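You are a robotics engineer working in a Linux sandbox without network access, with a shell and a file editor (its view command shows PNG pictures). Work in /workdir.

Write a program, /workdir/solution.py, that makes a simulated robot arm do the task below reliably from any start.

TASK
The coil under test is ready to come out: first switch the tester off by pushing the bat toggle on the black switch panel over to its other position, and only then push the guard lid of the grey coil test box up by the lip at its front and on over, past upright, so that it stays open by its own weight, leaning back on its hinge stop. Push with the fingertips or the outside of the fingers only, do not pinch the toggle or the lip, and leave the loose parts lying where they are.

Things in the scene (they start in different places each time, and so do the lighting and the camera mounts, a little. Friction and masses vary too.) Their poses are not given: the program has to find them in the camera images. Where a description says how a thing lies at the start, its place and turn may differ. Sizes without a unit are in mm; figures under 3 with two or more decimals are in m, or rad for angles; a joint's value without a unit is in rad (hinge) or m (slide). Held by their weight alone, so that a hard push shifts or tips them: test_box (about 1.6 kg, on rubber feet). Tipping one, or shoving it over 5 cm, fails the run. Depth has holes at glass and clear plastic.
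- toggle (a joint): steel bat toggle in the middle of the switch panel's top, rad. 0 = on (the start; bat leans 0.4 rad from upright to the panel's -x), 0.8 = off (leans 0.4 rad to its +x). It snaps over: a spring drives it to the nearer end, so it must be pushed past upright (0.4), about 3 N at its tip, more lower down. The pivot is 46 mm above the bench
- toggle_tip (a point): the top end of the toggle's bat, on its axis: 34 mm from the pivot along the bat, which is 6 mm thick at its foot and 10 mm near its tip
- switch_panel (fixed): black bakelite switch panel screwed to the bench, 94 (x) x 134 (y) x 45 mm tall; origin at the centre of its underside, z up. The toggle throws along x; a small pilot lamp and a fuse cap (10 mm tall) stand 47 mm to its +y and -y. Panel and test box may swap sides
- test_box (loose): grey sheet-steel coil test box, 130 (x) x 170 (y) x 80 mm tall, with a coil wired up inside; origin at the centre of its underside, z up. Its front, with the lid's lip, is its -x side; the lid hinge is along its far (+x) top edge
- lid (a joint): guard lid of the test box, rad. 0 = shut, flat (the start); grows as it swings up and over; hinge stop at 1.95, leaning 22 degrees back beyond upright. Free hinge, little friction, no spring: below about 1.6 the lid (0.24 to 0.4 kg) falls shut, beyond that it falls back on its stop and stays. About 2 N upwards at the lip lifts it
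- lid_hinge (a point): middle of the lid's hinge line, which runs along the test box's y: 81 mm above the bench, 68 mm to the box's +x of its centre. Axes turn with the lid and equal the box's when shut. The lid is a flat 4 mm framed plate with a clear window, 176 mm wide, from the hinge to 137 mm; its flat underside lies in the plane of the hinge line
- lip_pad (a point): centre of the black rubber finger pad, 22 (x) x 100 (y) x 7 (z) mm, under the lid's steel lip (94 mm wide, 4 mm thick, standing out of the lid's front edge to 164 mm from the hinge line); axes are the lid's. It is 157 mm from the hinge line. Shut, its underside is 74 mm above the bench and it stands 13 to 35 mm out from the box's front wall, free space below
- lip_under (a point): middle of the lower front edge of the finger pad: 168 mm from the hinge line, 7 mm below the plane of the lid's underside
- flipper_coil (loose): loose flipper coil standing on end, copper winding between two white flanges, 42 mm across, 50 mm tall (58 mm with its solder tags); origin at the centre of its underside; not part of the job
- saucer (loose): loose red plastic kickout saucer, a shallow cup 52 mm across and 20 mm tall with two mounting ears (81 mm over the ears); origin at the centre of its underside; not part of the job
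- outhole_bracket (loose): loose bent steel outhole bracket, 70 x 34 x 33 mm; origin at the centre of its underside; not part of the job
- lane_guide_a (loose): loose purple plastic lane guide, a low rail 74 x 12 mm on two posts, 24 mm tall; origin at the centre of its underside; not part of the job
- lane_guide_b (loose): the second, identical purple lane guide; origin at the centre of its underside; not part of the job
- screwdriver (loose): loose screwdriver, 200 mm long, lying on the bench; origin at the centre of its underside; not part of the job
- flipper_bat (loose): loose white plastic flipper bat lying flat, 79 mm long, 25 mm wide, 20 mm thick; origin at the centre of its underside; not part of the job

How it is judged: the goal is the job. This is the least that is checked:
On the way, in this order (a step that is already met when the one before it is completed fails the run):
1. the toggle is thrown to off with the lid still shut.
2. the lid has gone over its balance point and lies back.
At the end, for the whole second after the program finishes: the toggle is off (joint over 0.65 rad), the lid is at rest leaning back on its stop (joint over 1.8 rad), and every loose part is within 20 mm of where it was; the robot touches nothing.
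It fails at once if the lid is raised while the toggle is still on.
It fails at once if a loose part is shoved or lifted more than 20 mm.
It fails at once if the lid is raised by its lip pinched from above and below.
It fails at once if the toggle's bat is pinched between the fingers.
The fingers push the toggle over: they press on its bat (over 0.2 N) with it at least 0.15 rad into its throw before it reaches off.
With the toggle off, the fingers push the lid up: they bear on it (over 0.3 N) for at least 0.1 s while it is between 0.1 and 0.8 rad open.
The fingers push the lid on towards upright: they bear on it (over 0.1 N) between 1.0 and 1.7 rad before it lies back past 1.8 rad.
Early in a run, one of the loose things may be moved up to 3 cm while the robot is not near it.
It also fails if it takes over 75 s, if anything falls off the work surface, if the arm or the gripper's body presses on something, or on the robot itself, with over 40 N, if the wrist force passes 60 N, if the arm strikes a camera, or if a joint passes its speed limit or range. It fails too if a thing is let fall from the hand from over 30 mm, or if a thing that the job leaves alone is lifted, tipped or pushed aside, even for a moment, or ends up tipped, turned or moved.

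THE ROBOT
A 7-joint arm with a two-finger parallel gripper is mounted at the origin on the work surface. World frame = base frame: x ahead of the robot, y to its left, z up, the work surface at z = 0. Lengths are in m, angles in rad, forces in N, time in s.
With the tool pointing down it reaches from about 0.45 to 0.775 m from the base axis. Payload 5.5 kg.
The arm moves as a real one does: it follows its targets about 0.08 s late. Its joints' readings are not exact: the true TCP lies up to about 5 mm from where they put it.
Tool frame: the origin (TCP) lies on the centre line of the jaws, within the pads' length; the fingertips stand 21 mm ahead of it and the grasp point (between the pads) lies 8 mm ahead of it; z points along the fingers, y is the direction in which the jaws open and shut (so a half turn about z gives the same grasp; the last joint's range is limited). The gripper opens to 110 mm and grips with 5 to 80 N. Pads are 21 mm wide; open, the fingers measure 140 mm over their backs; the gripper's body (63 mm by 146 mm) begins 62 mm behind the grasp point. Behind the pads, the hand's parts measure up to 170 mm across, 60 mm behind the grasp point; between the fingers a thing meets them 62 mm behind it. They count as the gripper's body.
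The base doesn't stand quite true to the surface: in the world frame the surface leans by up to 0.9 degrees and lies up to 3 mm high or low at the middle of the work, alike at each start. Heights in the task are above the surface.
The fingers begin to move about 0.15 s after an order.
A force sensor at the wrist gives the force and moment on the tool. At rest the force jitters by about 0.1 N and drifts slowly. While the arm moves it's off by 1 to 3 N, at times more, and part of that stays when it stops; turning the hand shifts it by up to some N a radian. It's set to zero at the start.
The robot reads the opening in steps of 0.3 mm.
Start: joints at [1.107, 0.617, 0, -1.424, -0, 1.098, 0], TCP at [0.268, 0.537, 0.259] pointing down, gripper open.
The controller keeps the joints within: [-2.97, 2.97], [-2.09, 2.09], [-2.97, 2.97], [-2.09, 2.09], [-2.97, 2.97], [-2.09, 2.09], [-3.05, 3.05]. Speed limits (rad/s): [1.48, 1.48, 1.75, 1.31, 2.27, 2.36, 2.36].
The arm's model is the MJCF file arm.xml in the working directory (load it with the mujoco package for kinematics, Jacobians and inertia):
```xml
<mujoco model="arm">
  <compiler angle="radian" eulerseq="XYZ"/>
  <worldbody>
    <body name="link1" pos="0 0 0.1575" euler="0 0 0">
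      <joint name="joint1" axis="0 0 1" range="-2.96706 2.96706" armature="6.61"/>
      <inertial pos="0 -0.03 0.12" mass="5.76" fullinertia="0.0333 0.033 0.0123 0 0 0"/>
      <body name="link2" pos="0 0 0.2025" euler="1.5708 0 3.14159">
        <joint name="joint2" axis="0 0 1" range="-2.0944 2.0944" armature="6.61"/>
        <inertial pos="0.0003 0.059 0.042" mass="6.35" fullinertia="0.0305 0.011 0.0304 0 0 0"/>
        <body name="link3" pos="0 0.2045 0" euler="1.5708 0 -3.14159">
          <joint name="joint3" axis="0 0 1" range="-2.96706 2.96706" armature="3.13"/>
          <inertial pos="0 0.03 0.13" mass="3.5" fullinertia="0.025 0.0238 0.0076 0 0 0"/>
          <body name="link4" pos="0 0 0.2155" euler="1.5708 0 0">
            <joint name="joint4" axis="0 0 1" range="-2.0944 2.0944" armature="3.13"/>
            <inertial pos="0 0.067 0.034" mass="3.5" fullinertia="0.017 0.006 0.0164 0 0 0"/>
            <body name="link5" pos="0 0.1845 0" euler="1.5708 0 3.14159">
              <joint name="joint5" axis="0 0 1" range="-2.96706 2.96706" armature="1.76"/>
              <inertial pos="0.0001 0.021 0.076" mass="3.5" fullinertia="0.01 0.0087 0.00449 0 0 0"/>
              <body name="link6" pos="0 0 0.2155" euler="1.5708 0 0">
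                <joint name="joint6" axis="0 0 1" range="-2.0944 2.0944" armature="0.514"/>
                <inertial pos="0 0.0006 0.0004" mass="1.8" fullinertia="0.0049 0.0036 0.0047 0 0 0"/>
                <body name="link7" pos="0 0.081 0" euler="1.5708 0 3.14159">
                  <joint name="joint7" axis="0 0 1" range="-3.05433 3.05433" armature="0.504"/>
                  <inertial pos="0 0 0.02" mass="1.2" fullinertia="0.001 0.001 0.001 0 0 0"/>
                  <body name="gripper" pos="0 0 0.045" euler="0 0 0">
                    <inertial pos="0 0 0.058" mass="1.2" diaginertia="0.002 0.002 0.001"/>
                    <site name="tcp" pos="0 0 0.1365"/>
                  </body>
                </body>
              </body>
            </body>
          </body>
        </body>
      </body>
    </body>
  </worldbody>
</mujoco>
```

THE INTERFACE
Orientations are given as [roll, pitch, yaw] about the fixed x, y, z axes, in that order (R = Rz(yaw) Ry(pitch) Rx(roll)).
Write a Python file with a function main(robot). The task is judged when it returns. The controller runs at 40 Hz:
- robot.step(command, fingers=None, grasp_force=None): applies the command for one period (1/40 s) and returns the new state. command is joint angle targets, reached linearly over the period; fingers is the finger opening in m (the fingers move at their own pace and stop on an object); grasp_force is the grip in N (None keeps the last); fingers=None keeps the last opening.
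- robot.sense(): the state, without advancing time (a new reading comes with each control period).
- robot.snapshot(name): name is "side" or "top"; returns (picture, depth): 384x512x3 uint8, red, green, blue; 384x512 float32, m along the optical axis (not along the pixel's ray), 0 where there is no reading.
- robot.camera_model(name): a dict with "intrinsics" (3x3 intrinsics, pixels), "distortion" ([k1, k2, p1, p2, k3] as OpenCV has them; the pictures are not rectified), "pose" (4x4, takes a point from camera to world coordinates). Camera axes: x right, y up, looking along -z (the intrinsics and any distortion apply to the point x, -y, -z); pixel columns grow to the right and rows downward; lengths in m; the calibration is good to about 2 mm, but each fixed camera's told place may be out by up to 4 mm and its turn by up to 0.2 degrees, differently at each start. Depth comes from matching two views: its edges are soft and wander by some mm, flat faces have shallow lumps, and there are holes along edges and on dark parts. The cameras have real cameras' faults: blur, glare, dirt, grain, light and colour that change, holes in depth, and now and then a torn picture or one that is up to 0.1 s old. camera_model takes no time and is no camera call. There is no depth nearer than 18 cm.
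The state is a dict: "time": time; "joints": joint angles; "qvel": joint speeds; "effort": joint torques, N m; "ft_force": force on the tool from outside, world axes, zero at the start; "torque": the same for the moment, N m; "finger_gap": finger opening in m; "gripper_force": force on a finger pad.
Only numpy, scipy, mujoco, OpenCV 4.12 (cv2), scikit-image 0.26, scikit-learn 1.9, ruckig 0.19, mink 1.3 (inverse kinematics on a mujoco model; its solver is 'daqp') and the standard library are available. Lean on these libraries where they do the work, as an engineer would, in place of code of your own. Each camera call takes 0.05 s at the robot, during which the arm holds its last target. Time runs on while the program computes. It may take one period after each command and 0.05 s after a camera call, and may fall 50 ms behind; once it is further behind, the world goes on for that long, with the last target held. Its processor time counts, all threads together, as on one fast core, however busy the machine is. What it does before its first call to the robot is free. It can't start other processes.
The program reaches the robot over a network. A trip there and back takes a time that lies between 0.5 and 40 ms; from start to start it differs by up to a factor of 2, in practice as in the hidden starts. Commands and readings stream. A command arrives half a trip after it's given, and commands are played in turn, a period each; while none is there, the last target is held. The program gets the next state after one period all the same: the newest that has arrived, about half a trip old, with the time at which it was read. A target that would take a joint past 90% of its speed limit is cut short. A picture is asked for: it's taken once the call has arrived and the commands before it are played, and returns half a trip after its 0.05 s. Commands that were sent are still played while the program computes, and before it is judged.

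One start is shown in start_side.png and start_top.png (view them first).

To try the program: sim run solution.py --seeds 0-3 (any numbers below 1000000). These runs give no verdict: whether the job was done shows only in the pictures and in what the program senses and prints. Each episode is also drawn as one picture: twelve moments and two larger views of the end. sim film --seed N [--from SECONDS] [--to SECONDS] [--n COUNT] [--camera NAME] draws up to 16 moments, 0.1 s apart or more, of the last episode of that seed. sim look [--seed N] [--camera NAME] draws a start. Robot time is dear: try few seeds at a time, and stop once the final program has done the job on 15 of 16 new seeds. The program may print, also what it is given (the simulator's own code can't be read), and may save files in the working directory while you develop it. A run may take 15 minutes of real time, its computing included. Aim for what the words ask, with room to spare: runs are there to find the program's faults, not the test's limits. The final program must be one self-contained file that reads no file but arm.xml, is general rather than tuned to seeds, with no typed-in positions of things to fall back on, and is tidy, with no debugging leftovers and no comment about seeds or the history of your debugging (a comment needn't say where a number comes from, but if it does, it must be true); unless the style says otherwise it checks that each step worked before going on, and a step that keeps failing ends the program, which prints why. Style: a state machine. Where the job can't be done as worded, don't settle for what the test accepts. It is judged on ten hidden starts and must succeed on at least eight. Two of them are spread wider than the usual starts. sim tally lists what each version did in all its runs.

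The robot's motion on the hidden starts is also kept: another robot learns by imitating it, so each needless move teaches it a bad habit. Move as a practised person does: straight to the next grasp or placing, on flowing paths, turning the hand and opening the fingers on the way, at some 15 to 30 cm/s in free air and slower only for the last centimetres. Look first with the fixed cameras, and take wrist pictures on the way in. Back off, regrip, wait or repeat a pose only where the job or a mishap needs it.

View /workdir/start_side.png

View /workdir/start_top.png

```bash
cd /workdir; ls -la; sim --help; sim run --help; sim look --help; sim film --help; nproc; python -V
```

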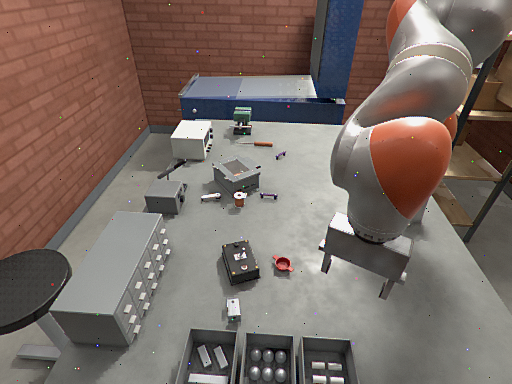

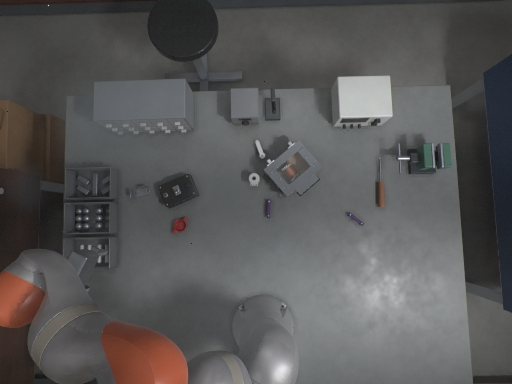

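```text
total 536
drwxr-xr-x  3 agent agent   4096 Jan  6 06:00 .
drwxr-xr-x 23 root  root    4096 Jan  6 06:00 ..
-rw-r--r--  1 agent agent   2241 Jan  1  1970 arm.xml
drwxr-xr-x  2 agent agent   4096 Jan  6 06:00 pics
-rw-r--r--  1 agent agent 317793 Jan  1  1970 start_side.png
-rw-r--r--  1 agent agent 211479 Jan  1  1970 start_top.png
usage: sim [-h] {run,look,film,tally} ...

positional arguments:
  {run,look,film,tally}

options:
  -h, --help            show this help message and exit
usage: sim run [-h] [--seeds SEEDS] [--film] program

positional arguments:
  program

options:
  -h, --help     show this help message and exit
  --seeds SEEDS
  --film
usage: sim look [-h] [--seed SEED] [--camera CAMERA]

options:
  -h, --help       show this help message and exit
  --seed SEED
  --camera CAMERA
usage: sim film [-h] [--seed SEED] [--from START] [--to STOP] [--n N]
                [--camera CAMERA]

options:
  -h, --help       show this help message and exit
  --seed SEED
  --from START
  --to STOP
  --n N
  --camera CAMERA
4
Python 3.13.15
```

```bash
cd /workdir; mkdir -p data; cat > grab.py <<'E'
import numpy as np, pickle, os, time
def main(robot):
    d={'state':robot.sense()}
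    for c in ('top','side'):
        d[c+'_model']=robot.camera_model(c)
        d[c]=[]
    for i in range(5):
        for c in ('top','side'):
            d[c].append(robot.snapshot(c))
    n=len(os.listdir('data'))
    print(n,robot.sense(), d['top_model'], d['side_model'])
    pickle.dump(d,open(f'data/g{time.time_ns()}.pkl','wb'))
E
sim run grab.py --seeds 0-7; ls -la data pics
```

```text
seed 0: ran (2.2 s)
  peaks (forces smoothed over 0.04 s; joint_speed as a share of its limit): {'wrist_N': 0.03, 'joint_speed': 0.0}
  printed:
    0 {'time': 0.8833, 'joints': array([ 1.10700549e+00,  6.17300246e-01, -2.86648283e-06, -1.42439588e+00,
           -7.90903060e-06,  1.09830535e+00,  2.81302599e-06]), 'qvel': array([-3.44150105e-04,  4.39590551e-04,  2.03631862e-06, -1.40672820e-03,
            2.26711685e-04, -1.35967091e-03,  1.57485882e-03]), 'effort': array([-4.74296890e-01, -5.99682128e+01, -7.49239858e-01,  2.47796319e+01,
           -6.66078537e-01,  3.40069058e-03,  1.60345819e-02]), 'ft_force': array([-0.05196318,  0.04140931,  0.00437886]), 'torque': array([ 0.00127404, -0.00043346, -0.00308895]), 'gripper_force': 0.0, 'finger_gap': 0.1104} {'intrinsics': array([[313.576,   0.   , 259.348],
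           [  0.   , 313.208, 194.332],
           [  0.   ,   0.   ,   1.   ]]), 'distortion': array([-5.293e-02,  5.821e-02,  7.000e-05,  2.400e-04, -1.911e-02]), 'pose': array([[ 0.01254996,  0.99796783, -0.0624716 ,  0.43466436],
           [-0.99991315,  0.01277681,  0.00323311, -0.00440168],
           [ 0.00402473,  0.0624256 ,  0.9980415 ,  1.22693223],
           [ 0.        ,  0.        ,  0.        ,  1.        ]])} {'intrinsics': array([[293.384,   0.   , 256.524],
           [  0.   , 293.432, 185.292],
           [  0.   ,   0.   ,   1.   ]]), 'distortion': array([-3.283e-02,  3.659e-02, -2.300e-04,  3.000e-05, -1.260e-02]), 'pose': array([[-0.99674495,  0.05230875, -0.06134571,  0.43928517],
           [-0.08034748, -0.58208679,  0.80914723,  0.92784121],
           [ 0.00661695,  0.8114424 ,  0.58439495,  0.75165197],
           [ 0.        ,  0.        ,  0.        ,  1.        ]])}
seed 1: ran (2.08 s)
  peaks (forces smoothed over 0.04 s; joint_speed as a share of its limit): {'wrist_N': 0.03, 'joint_speed': 0.0}
  printed:
    2 {'time': 0.775, 'joints': array([ 1.10699788e+00,  6.17296914e-01, -3.65977595e-06, -1.42439818e+00,
           -2.02487265e-07,  1.09830163e+00,  8.26336686e-07]), 'qvel': array([-9.83968506e-04, -1.35673753e-04,  2.96218679e-05, -1.61914596e-04,
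           -1.42442341e-05,  1.11488602e-03, -1.52068237e-03]), 'effort': array([-4.58928769e-01, -5.99660621e+01, -7.47047648e-01,  2.47791327e+01,
           -6.58682820e-01, -1.54127595e-02, -1.63427876e-02]), 'ft_force': array([-0.01946426,  0.00918529, -0.11181763]), 'torque': array([ 0.00467315,  0.00034681, -0.00159086]), 'gripper_force': 0.0, 'finger_gap': 0.1104} {'intrinsics': array([[313.576,   0.   , 259.348],
           [  0.   , 313.208, 194.332],
           [  0.   ,   0.   ,   1.   ]]), 'distortion': array([-5.293e-02,  5.821e-02,  7.000e-05,  2.400e-04, -1.911e-02]), 'pose': array([[ 0.01454753,  0.99777211, -0.06510905,  0.43631397],
           [-0.9994099 ,  0.01653599,  0.03010656,  0.01543819],
           [ 0.03111613,  0.06463265,  0.99742389,  1.2102914 ],
           [ 0.        ,  0.        ,  0.        ,  1.        ]])} {'intrinsics': array([[293.384,   0.   , 256.524],
           [  0.   , 293.432, 185.292],
           [  0.   ,   0.   ,   1.   ]]), 'distortion': array([-3.283e-02,  3.659e-02, -2.300e-04,  3.000e-05, -1.260e-02]), 'pose': array([[-0.99886195,  0.03411679, -0.03332938,  0.45565773],
           [-0.0469188 , -0.57732236,  0.81516717,  0.92546191],
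           [ 0.00856909,  0.81580325,  0.57826606,  0.74706427],
           [ 0.        ,  0.        ,  0.        ,  1.        ]])}
seed 2: ran (2.12 s)
  peaks (forces smoothed over 0.04 s; joint_speed as a share of its limit): {'wrist_N': 0.03, 'joint_speed': 0.0}
  printed:
    3 {'time': 0.8, 'joints': array([ 1.10700100e+00,  6.17296400e-01, -6.60262048e-06, -1.42440129e+00,
           -1.22144781e-06,  1.09830473e+00, -4.26742701e-06]), 'qvel': array([ 0.00045543, -0.00074866,  0.00029374, -0.00129183,  0.00061395,
            0.0001213 , -0.00325209]), 'effort': array([-4.75643437e-01, -5.99621669e+01, -7.36590561e-01,  2.47661309e+01,
           -6.68185423e-01, -4.08714019e-03,  1.07922251e-02]), 'ft_force': array([-0.11434713, -0.00212112,  0.04563403]), 'torque': array([-0.0003472 ,  0.00087001, -0.00137764]), 'gripper_force': 0.0, 'finger_gap': 0.1104} {'intrinsics': array([[313.576,   0.   , 259.348],
           [  0.   , 313.208, 194.332],
           [  0.   ,   0.   ,   1.   ]]), 'distortion': array([-5.293e-02,  5.821e-02,  7.000e-05,  2.400e-04, -1.911e-02]), 'pose': array([[ 2.36856174e-03,  9.98368223e-01, -5.70550760e-02,
             4.32369677e-01],
           [-9.99674335e-01,  9.14223677e-04, -2.55027005e-02,
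            -1.22684199e-02],
           [-2.54089246e-02,  5.70968999e-02,  9.98045255e-01,
             1.20948216e+00],
           [ 0.00000000e+00,  0.00000000e+00,  0.00000000e+00,
             1.00000000e+00]])} {'intrinsics': array([[293.384,   0.   , 256.524],
           [  0.   , 293.432, 185.292],
           [  0.   ,   0.   ,   1.   ]]), 'distortion': array([-3.283e-02,  3.659e-02, -2.300e-04,  3.000e-05, -1.260e-02]), 'pose': array([[-0.99575813,  0.07239038, -0.05679238,  0.44019025],
           [-0.0881601 , -0.57398859,  0.81410374,  0.93517818],
           [ 0.0263351 ,  0.81565724,  0.57793575,  0.75495711],
           [ 0.        ,  0.        ,  0.        ,  1.        ]])}
seed 3: ran (2.2 s)
  peaks (forces smoothed over 0.04 s; joint_speed as a share of its limit): {'wrist_N': 0.03, 'joint_speed': 0.0}
  printed:
    1 {'time': 0.8833, 'joints': array([ 1.10699744e+00,  6.17301295e-01, -1.61019400e-06, -1.42439983e+00,
            2.06572407e-06,  1.09829684e+00, -3.20581418e-06]), 'qvel': array([0.00064453, 0.00140523, 0.00030592, 0.00041339, 0.00031932,
           0.0012925 , 0.000388  ]), 'effort': array([-4.59875472e-01, -5.99812980e+01, -7.36868650e-01,  2.47682116e+01,
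           -6.70271433e-01, -1.00844676e-02,  9.95462591e-03]), 'ft_force': array([-0.10508075,  0.00491806, -0.11324664]), 'torque': array([0.00688369, 0.00222711, 0.00076549]), 'gripper_force': 0.0, 'finger_gap': 0.1104} {'intrinsics': array([[313.576,   0.   , 259.348],
           [  0.   , 313.208, 194.332],
           [  0.   ,   0.   ,   1.   ]]), 'distortion': array([-5.293e-02,  5.821e-02,  7.000e-05,  2.400e-04, -1.911e-02]), 'pose': array([[ 0.01387392,  0.99966965, -0.02163559,  0.46236218],
           [-0.99989443,  0.01377712, -0.00461656, -0.01704709],
           [-0.00431696,  0.02169735,  0.99975526,  1.24153944],
           [ 0.        ,  0.        ,  0.        ,  1.        ]])} {'intrinsics': array([[293.384,   0.   , 256.524],
           [  0.   , 293.432, 185.292],
           [  0.   ,   0.   ,   1.   ]]), 'distortion': array([-3.283e-02,  3.659e-02, -2.300e-04,  3.000e-05, -1.260e-02]), 'pose': array([[-0.99794508,  0.05236174, -0.03693052,  0.45592876],
           [-0.06076025, -0.59034386,  0.80486167,  0.93579282],
           [ 0.02034225,  0.80545166,  0.59231227,  0.74483239],
           [ 0.        ,  0.        ,  0.        ,  1.        ]])}
seed 4: ran (2.18 s, 0.12 s of it while the program computed)
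  peaks (forces smoothed over 0.04 s; joint_speed as a share of its limit): {'wrist_N': 0.03, 'joint_speed': 0.0}
  printed:
    4 {'time': 0.875, 'joints': array([ 1.10700342e+00,  6.17308705e-01, -7.77774827e-06, -1.42439801e+00,
            5.28363739e-06,  1.09829991e+00,  8.60506076e-06]), 'qvel': array([-0.00099351, -0.00153288, -0.00071033, -0.00216953,  0.00056347,
            0.00025474, -0.00150858]), 'effort': array([-4.67071598e-01, -5.99891401e+01, -7.39322365e-01,  2.47596186e+01,
           -6.66350184e-01,  1.12480514e-03,  1.07465179e-02]), 'ft_force': array([0.06414608, 0.06202266, 0.0538135 ]), 'torque': array([ 0.00439074,  0.00123776, -0.00305194]), 'gripper_force': 0.0, 'finger_gap': 0.1104} {'intrinsics': array([[313.576,   0.   , 259.348],
           [  0.   , 313.208, 194.332],
           [  0.   ,   0.   ,   1.   ]]), 'distortion': array([-5.293e-02,  5.821e-02,  7.000e-05,  2.400e-04, -1.911e-02]), 'pose': array([[-0.02697334,  0.9978272 , -0.06011083,  0.45161338],
           [-0.99962838, -0.02668717,  0.00555852, -0.01207373],
           [ 0.00394225,  0.06023843,  0.99817623,  1.23422128],
           [ 0.        ,  0.        ,  0.        ,  1.        ]])} {'intrinsics': array([[293.384,   0.   , 256.524],
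           [  0.   , 293.432, 185.292],
           [  0.   ,   0.   ,   1.   ]]), 'distortion': array([-3.283e-02,  3.659e-02, -2.300e-04,  3.000e-05, -1.260e-02]), 'pose': array([[-0.99547347,  0.05452419, -0.077844  ,  0.43331428],
           [-0.09503111, -0.58216039,  0.80750131,  0.93623669],
           [-0.00128934,  0.81124373,  0.58470672,  0.74699237],
           [ 0.        ,  0.        ,  0.        ,  1.        ]])}
seed 5: ran (2.35 s, 0.17 s of it while the program computed)
  peaks (forces smoothed over 0.04 s; joint_speed as a share of its limit): {'wrist_N': 0.03, 'joint_speed': 0.0}
  printed:
    5 {'time': 1.0333, 'joints': array([ 1.10700117e+00,  6.17300537e-01, -2.48022151e-06, -1.42440060e+00,
           -4.05401197e-06,  1.09829163e+00,  5.45696205e-06]), 'qvel': array([ 0.00038586, -0.00070107,  0.00116918,  0.00163009,  0.00108748,
           -0.00093856,  0.00142921]), 'effort': array([-4.56128554e-01, -5.99647291e+01, -7.42033202e-01,  2.47767160e+01,
           -6.69954017e-01, -9.15543676e-03,  1.04416524e-02]), 'ft_force': array([-0.15255556, -0.0656018 ,  0.1104734 ]), 'torque': array([ 0.00460119, -0.00191881, -0.00359835]), 'gripper_force': 0.0, 'finger_gap': 0.1104} {'intrinsics': array([[313.576,   0.   , 259.348],
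           [  0.   , 313.208, 194.332],
           [  0.   ,   0.   ,   1.   ]]), 'distortion': array([-5.293e-02,  5.821e-02,  7.000e-05,  2.400e-04, -1.911e-02]), 'pose': array([[-0.00545381,  0.998644  , -0.0517727 ,  0.43950371],
           [-0.99992698, -0.00488783,  0.01105231, -0.00398969],
           [ 0.01078426,  0.0518292 ,  0.99859773,  1.24178574],
           [ 0.        ,  0.        ,  0.        ,  1.        ]])} {'intrinsics': array([[293.384,   0.   , 256.524],
           [  0.   , 293.432, 185.292],
           [  0.   ,   0.   ,   1.   ]]), 'distortion': array([-3.283e-02,  3.659e-02, -2.300e-04,  3.000e-05, -1.260e-02]), 'pose': array([[-0.99895408,  0.02532577, -0.03807023,  0.44606168],
           [-0.04567588, -0.59112512,  0.80528555,  0.92525996],
           [-0.0021098 ,  0.80618218,  0.59166363,  0.7644105 ],
           [ 0.        ,  0.        ,  0.        ,  1.        ]])}
seed 6: ran (2.16 s)
  peaks (forces smoothed over 0.04 s; joint_speed as a share of its limit): {'wrist_N': 0.03, 'joint_speed': 0.0}
  printed:
    6 {'time': 0.8417, 'joints': array([ 1.10700083e+00,  6.17305323e-01, -2.02387083e-06, -1.42440903e+00,
           -5.74358985e-06,  1.09830113e+00,  4.49365727e-06]), 'qvel': array([-4.18232684e-04, -2.13155727e-03, -2.87088020e-04, -5.93372031e-04,
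           -5.14196217e-04,  9.05552250e-04, -5.64380993e-05]), 'effort': array([-4.55266458e-01, -5.99666169e+01, -7.31529288e-01,  2.47775313e+01,
           -6.60330977e-01,  2.73950461e-03, -9.75420736e-03]), 'ft_force': array([ 0.04149146,  0.01920585, -0.04587636]), 'torque': array([ 0.00292134, -0.00291203, -0.00369066]), 'gripper_force': 0.0, 'finger_gap': 0.1104} {'intrinsics': array([[313.576,   0.   , 259.348],
           [  0.   , 313.208, 194.332],
           [  0.   ,   0.   ,   1.   ]]), 'distortion': array([-5.293e-02,  5.821e-02,  7.000e-05,  2.400e-04, -1.911e-02]), 'pose': array([[ 1.78469802e-02,  9.96718229e-01, -7.89573109e-02,
             4.31777635e-01],
           [-9.99708293e-01,  1.90741804e-02,  1.48157183e-02,
            -4.70341619e-04],
           [ 1.62731425e-02,  7.86698627e-02,  9.96767896e-01,
             1.20746327e+00],
           [ 0.00000000e+00,  0.00000000e+00,  0.00000000e+00,
             1.00000000e+00]])} {'intrinsics': array([[293.384,   0.   , 256.524],
           [  0.   , 293.432, 185.292],
           [  0.   ,   0.   ,   1.   ]]), 'distortion': array([-3.283e-02,  3.659e-02, -2.300e-04,  3.000e-05, -1.260e-02]), 'pose': array([[-0.99694289,  0.05186112, -0.05844053,  0.44146809],
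           [-0.07770948, -0.58029377,  0.81069129,  0.94961262],
           [ 0.00813068,  0.81275431,  0.58254985,  0.7364979 ],
           [ 0.        ,  0.        ,  0.        ,  1.        ]])}
seed 7: ran (2.09 s)
  peaks (forces smoothed over 0.04 s; joint_speed as a share of its limit): {'wrist_N': 0.03, 'joint_speed': 0.0}
  printed:
    7 {'time': 0.7833, 'joints': array([ 1.10699549e+00,  6.17295790e-01,  1.84643111e-06, -1.42439975e+00,
            1.21938919e-06,  1.09830121e+00,  4.23689546e-07]), 'qvel': array([ 0.0021457 , -0.00050137, -0.00196385,  0.00146774,  0.00133735,
            0.00070223,  0.00090524]), 'effort': array([-4.65226325e-01, -5.99689628e+01, -7.35090537e-01,  2.47736603e+01,
           -6.68626398e-01, -1.79739610e-02, -5.32575416e-03]), 'ft_force': array([ 0.01518749,  0.09706246, -0.11782014]), 'torque': array([-0.00058177, -0.00064242,  0.00210322]), 'gripper_force': 0.0, 'finger_gap': 0.1104} {'intrinsics': array([[313.576,   0.   , 259.348],
           [  0.   , 313.208, 194.332],
           [  0.   ,   0.   ,   1.   ]]), 'distortion': array([-5.293e-02,  5.821e-02,  7.000e-05,  2.400e-04, -1.911e-02]), 'pose': array([[ 0.02785197,  0.99664964, -0.07690094,  0.42317203],
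           [-0.99956156,  0.02699472, -0.01216476, -0.00401089],
           [-0.01004809,  0.07720604,  0.99696452,  1.21788423],
           [ 0.        ,  0.        ,  0.        ,  1.        ]])} {'intrinsics': array([[293.384,   0.   , 256.524],
           [  0.   , 293.432, 185.292],
           [  0.   ,   0.   ,   1.   ]]), 'distortion': array([-3.283e-02,  3.659e-02, -2.300e-04,  3.000e-05, -1.260e-02]), 'pose': array([[-0.99798367,  0.0277115 , -0.0571023 ,  0.43305245],
           [-0.06238741, -0.59382719,  0.80217023,  0.9213764 ],
           [-0.01167956,  0.80411525,  0.59435868,  0.74366197],
           [ 0.        ,  0.        ,  0.        ,  1.        ]])}
8 run
data:
total 107560
drwxr-xr-x 2 agent agent     4096 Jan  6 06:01 .
drwxr-xr-x 4 agent agent     4096 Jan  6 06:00 ..
-rw-r--r-- 1 agent agent 13764959 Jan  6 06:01 g1799215271384036449.pkl
-rw-r--r-- 1 agent agent 13764959 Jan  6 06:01 g1799215271478717043.pkl
-rw-r--r-- 1 agent agent 13764959 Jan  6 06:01 g1799215271617634766.pkl
-rw-r--r-- 1 agent agent 13764959 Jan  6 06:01 g1799215271798090139.pkl
-rw-r--r-- 1 agent agent 13764959 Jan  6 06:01 g1799215299840962008.pkl
-rw-r--r-- 1 agent agent 13764959 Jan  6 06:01 g1799215299947714829.pkl
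-rw-r--r-- 1 agent agent 13764959 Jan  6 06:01 g1799215300283804063.pkl
-rw-r--r-- 1 agent agent 13764959 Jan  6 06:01 g1799215302287635789.pkl

pics:
total 8
drwxr-xr-x 2 agent agent 4096 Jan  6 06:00 .
drwxr-xr-x 4 agent agent 4096 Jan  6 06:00 ..
```

```bash
cd /workdir; cat > viz.py <<'E'
import numpy as np, pickle, glob, cv2
def cloud(depth,m):
    h,w=depth.shape
    uv=np.stack(np.meshgrid(np.arange(w),np.arange(h)),-1).reshape(-1,1,2).astype(np.float64)
    n=cv2.undistortPoints(uv,m['intrinsics'],m['distortion']).reshape(h,w,2)
    p=np.stack([n[...,0]*depth,-n[...,1]*depth,-depth],-1)
    return p@m['pose'][:3,:3].T+m['pose'][:3,3]
if __name__=='__main__':
  rows={'top':[],'side':[]}
  for f in sorted(glob.glob('data/g*.pkl')):
    d=pickle.load(open(f,'rb'))
    for c,(r0,r1,c0,c1) in (('top',(110,250,130,390)),('side',(130,310,160,330))):
        im=np.median([s[0] for s in d[c]],0).astype(np.uint8)[...,::-1]
        z=cloud(d[c][0][1],d[c+'_model'])[...,2]
        zc=cv2.applyColorMap(np.clip((z+.01)/.11*255,0,255).astype(np.uint8),cv2.COLORMAP_TURBO); zc[d[c][0][1]==0]=0
        rows[c].append(cv2.resize(np.hstack([im[r0:r1,c0:c1],zc[r0:r1,c0:c1]]),None,fx=2,fy=2,interpolation=cv2.INTER_CUBIC))
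  r=rows['top']; cv2.imwrite('top.png',np.hstack([np.vstack(r[:4]),np.vstack(r[4:8])]))
  r=rows['side']; cv2.imwrite('side.png',np.hstack([np.vstack(r[:3]),np.vstack(r[3:6]),np.vstack(r[5:8])]))
E
python viz.py
```

View /workdir/top.png

View /workdir/side.png

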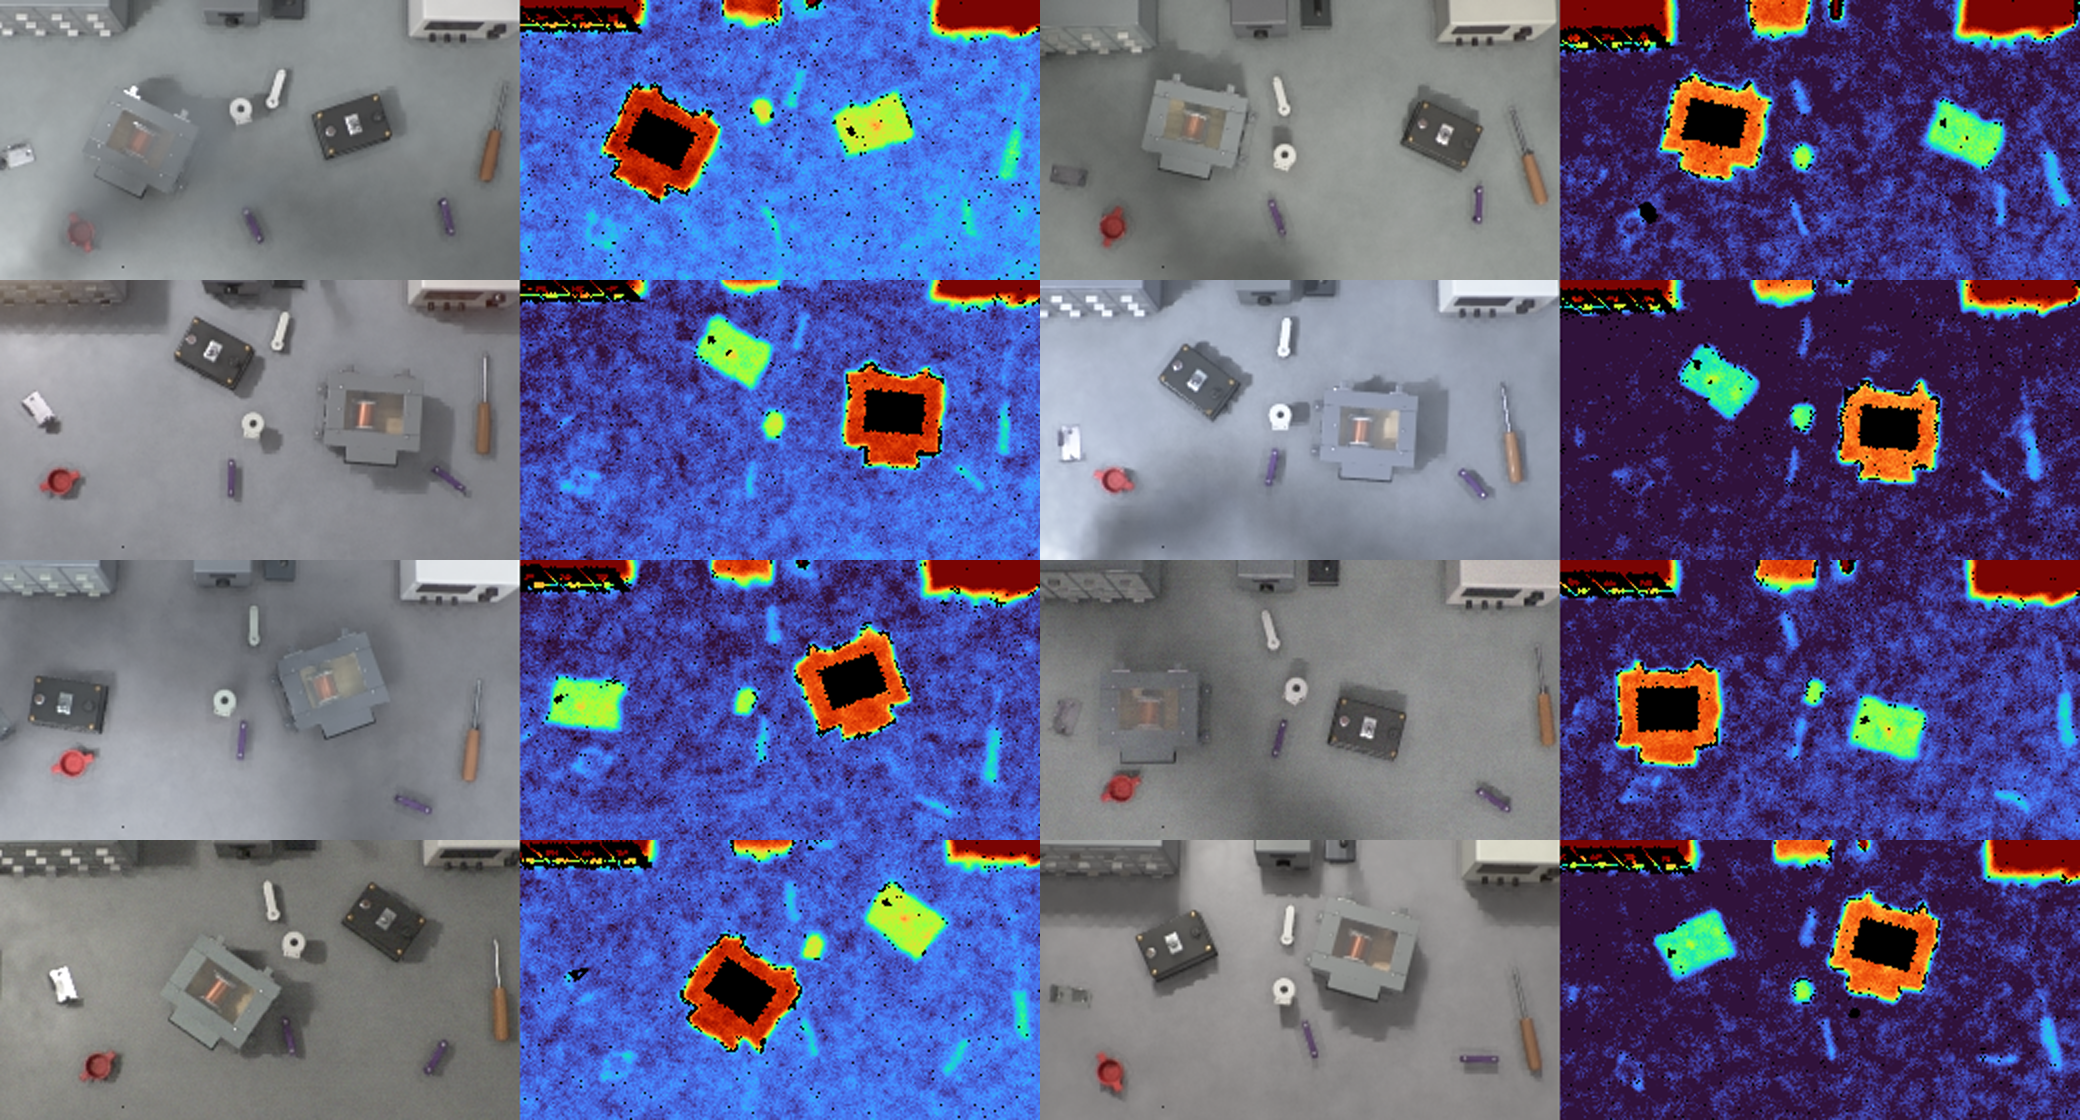

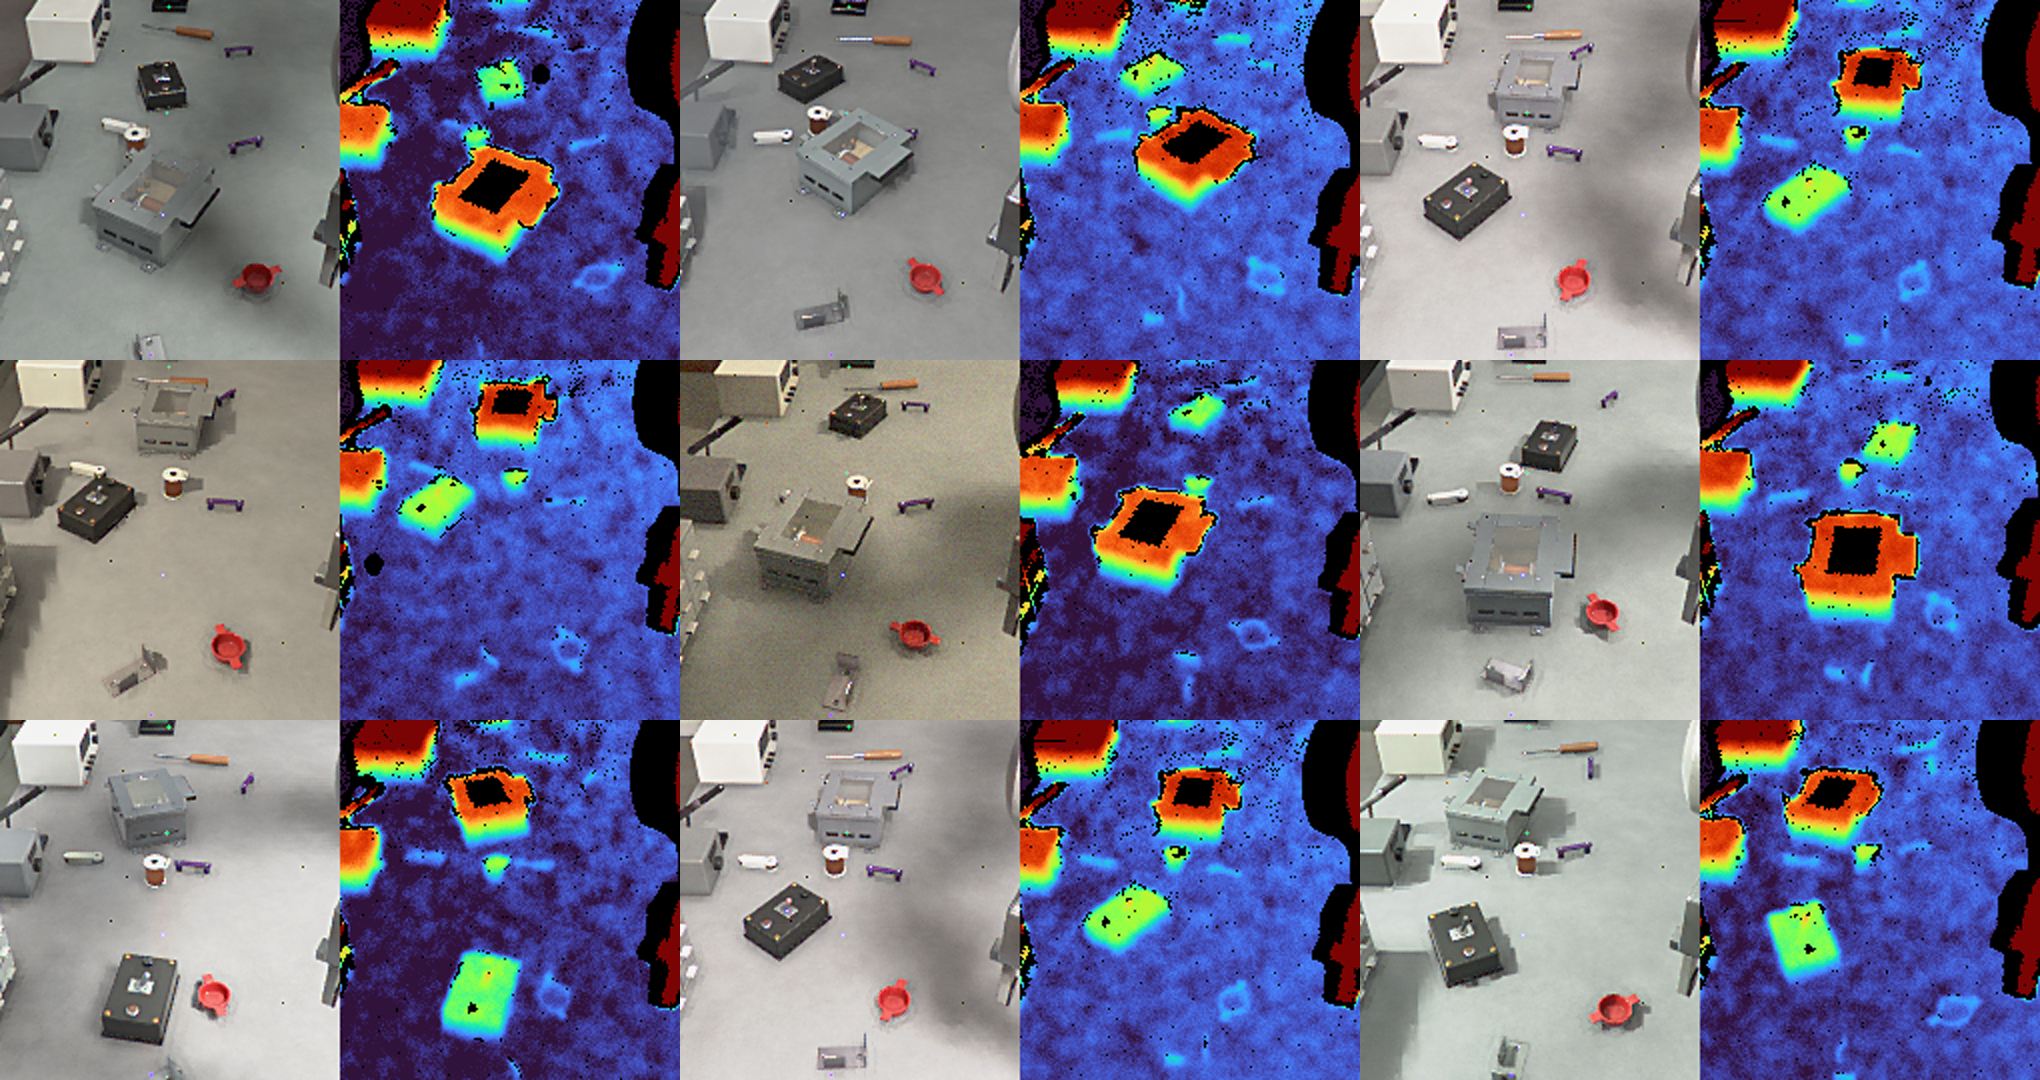

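```bash
cd /workdir; cat > v2.py <<'E'
from viz import *
ims=[];hand=[]
for f in sorted(glob.glob('data/g*.pkl')):
    d=pickle.load(open(f,'rb'))
    s=''
    for c in ('top','side'):
        D=np.array([x[1] for x in d[c]]); D[D==0]=np.nan
        P=cloud(np.nanmedian(D,0),d[c+'_model']).reshape(-1,3)
        P=P[(P[:,0]>.25)&(P[:,0]<.78)&(abs(P[:,1])<.45)&(abs(P[:,2])<.03)]
        A=np.c_[P[:,0]-.55,P[:,1],np.ones(len(P))];k=np.ones(len(P),bool)
        for i in range(5):
            w=np.linalg.lstsq(A[k],P[k,2],rcond=None)[0];r=P[:,2]-A@w;k=abs(r)<2.5*r[k].std()
        s+=f'{c} tilt {np.degrees(w[:2]).round(2)} z {w[2]*1e3:.1f} sd {r[k].std()*1e3:.1f} temporal {np.nanmedian(np.nanstd(D,0))*1e3:.1f} | '
    print(s)
    im=np.median([x[0] for x in d['side']],0).astype(np.uint8)[...,::-1]
    hand.append(cv2.resize(im[200:320,305:425],None,fx=5,fy=5,interpolation=cv2.INTER_CUBIC))
cv2.imwrite('hand.png',np.hstack(hand[:3]))
E
python v2.py 2>/dev/null; sim look --seed 1 --camera foo; sim look --seed 1; ls pics
```

View /workdir/hand.png

```text
top tilt [-0.74 -0.31] z 6.3 sd 2.1 temporal 3.1 | side tilt [-0.9  -0.25] z -6.1 sd 2.0 temporal 2.5 | 
top tilt [-0.68 -0.36] z -0.0 sd 2.2 temporal 3.1 | side tilt [-0.58 -0.48] z -0.4 sd 2.0 temporal 2.2 | 
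top tilt [-0.6  -0.09] z -1.8 sd 2.2 temporal 3.1 | side tilt [-0.76 -0.34] z -5.9 sd 2.0 temporal 2.5 | 
top tilt [-0.62 -0.26] z 3.0 sd 2.2 temporal 2.9 | side tilt [-0.39 -0.29] z 1.2 sd 1.9 temporal 2.4 | 
top tilt [-0.66 -0.25] z -7.7 sd 2.3 temporal 3.2 | side tilt [-0.66 -0.22] z -5.1 sd 2.0 temporal 2.5 | 
top tilt [-0.63 -0.26] z -11.8 sd 2.3 temporal 3.2 | side tilt [-0.66 -0.15] z 0.2 sd 1.9 temporal 2.6 | 
top tilt [-0.5  -0.38] z -5.8 sd 2.2 temporal 3.0 | side tilt [-0.47 -0.28] z -0.7 sd 2.1 temporal 2.4 | 
top tilt [-0.41 -0.31] z -9.7 sd 2.2 temporal 3.1 | side tilt [-0.74 -0.34] z -1.9 sd 1.9 temporal 2.5 | 
picture: /workdir/pics/look_2.png
look_2.png
refused: cameras: side, top
```

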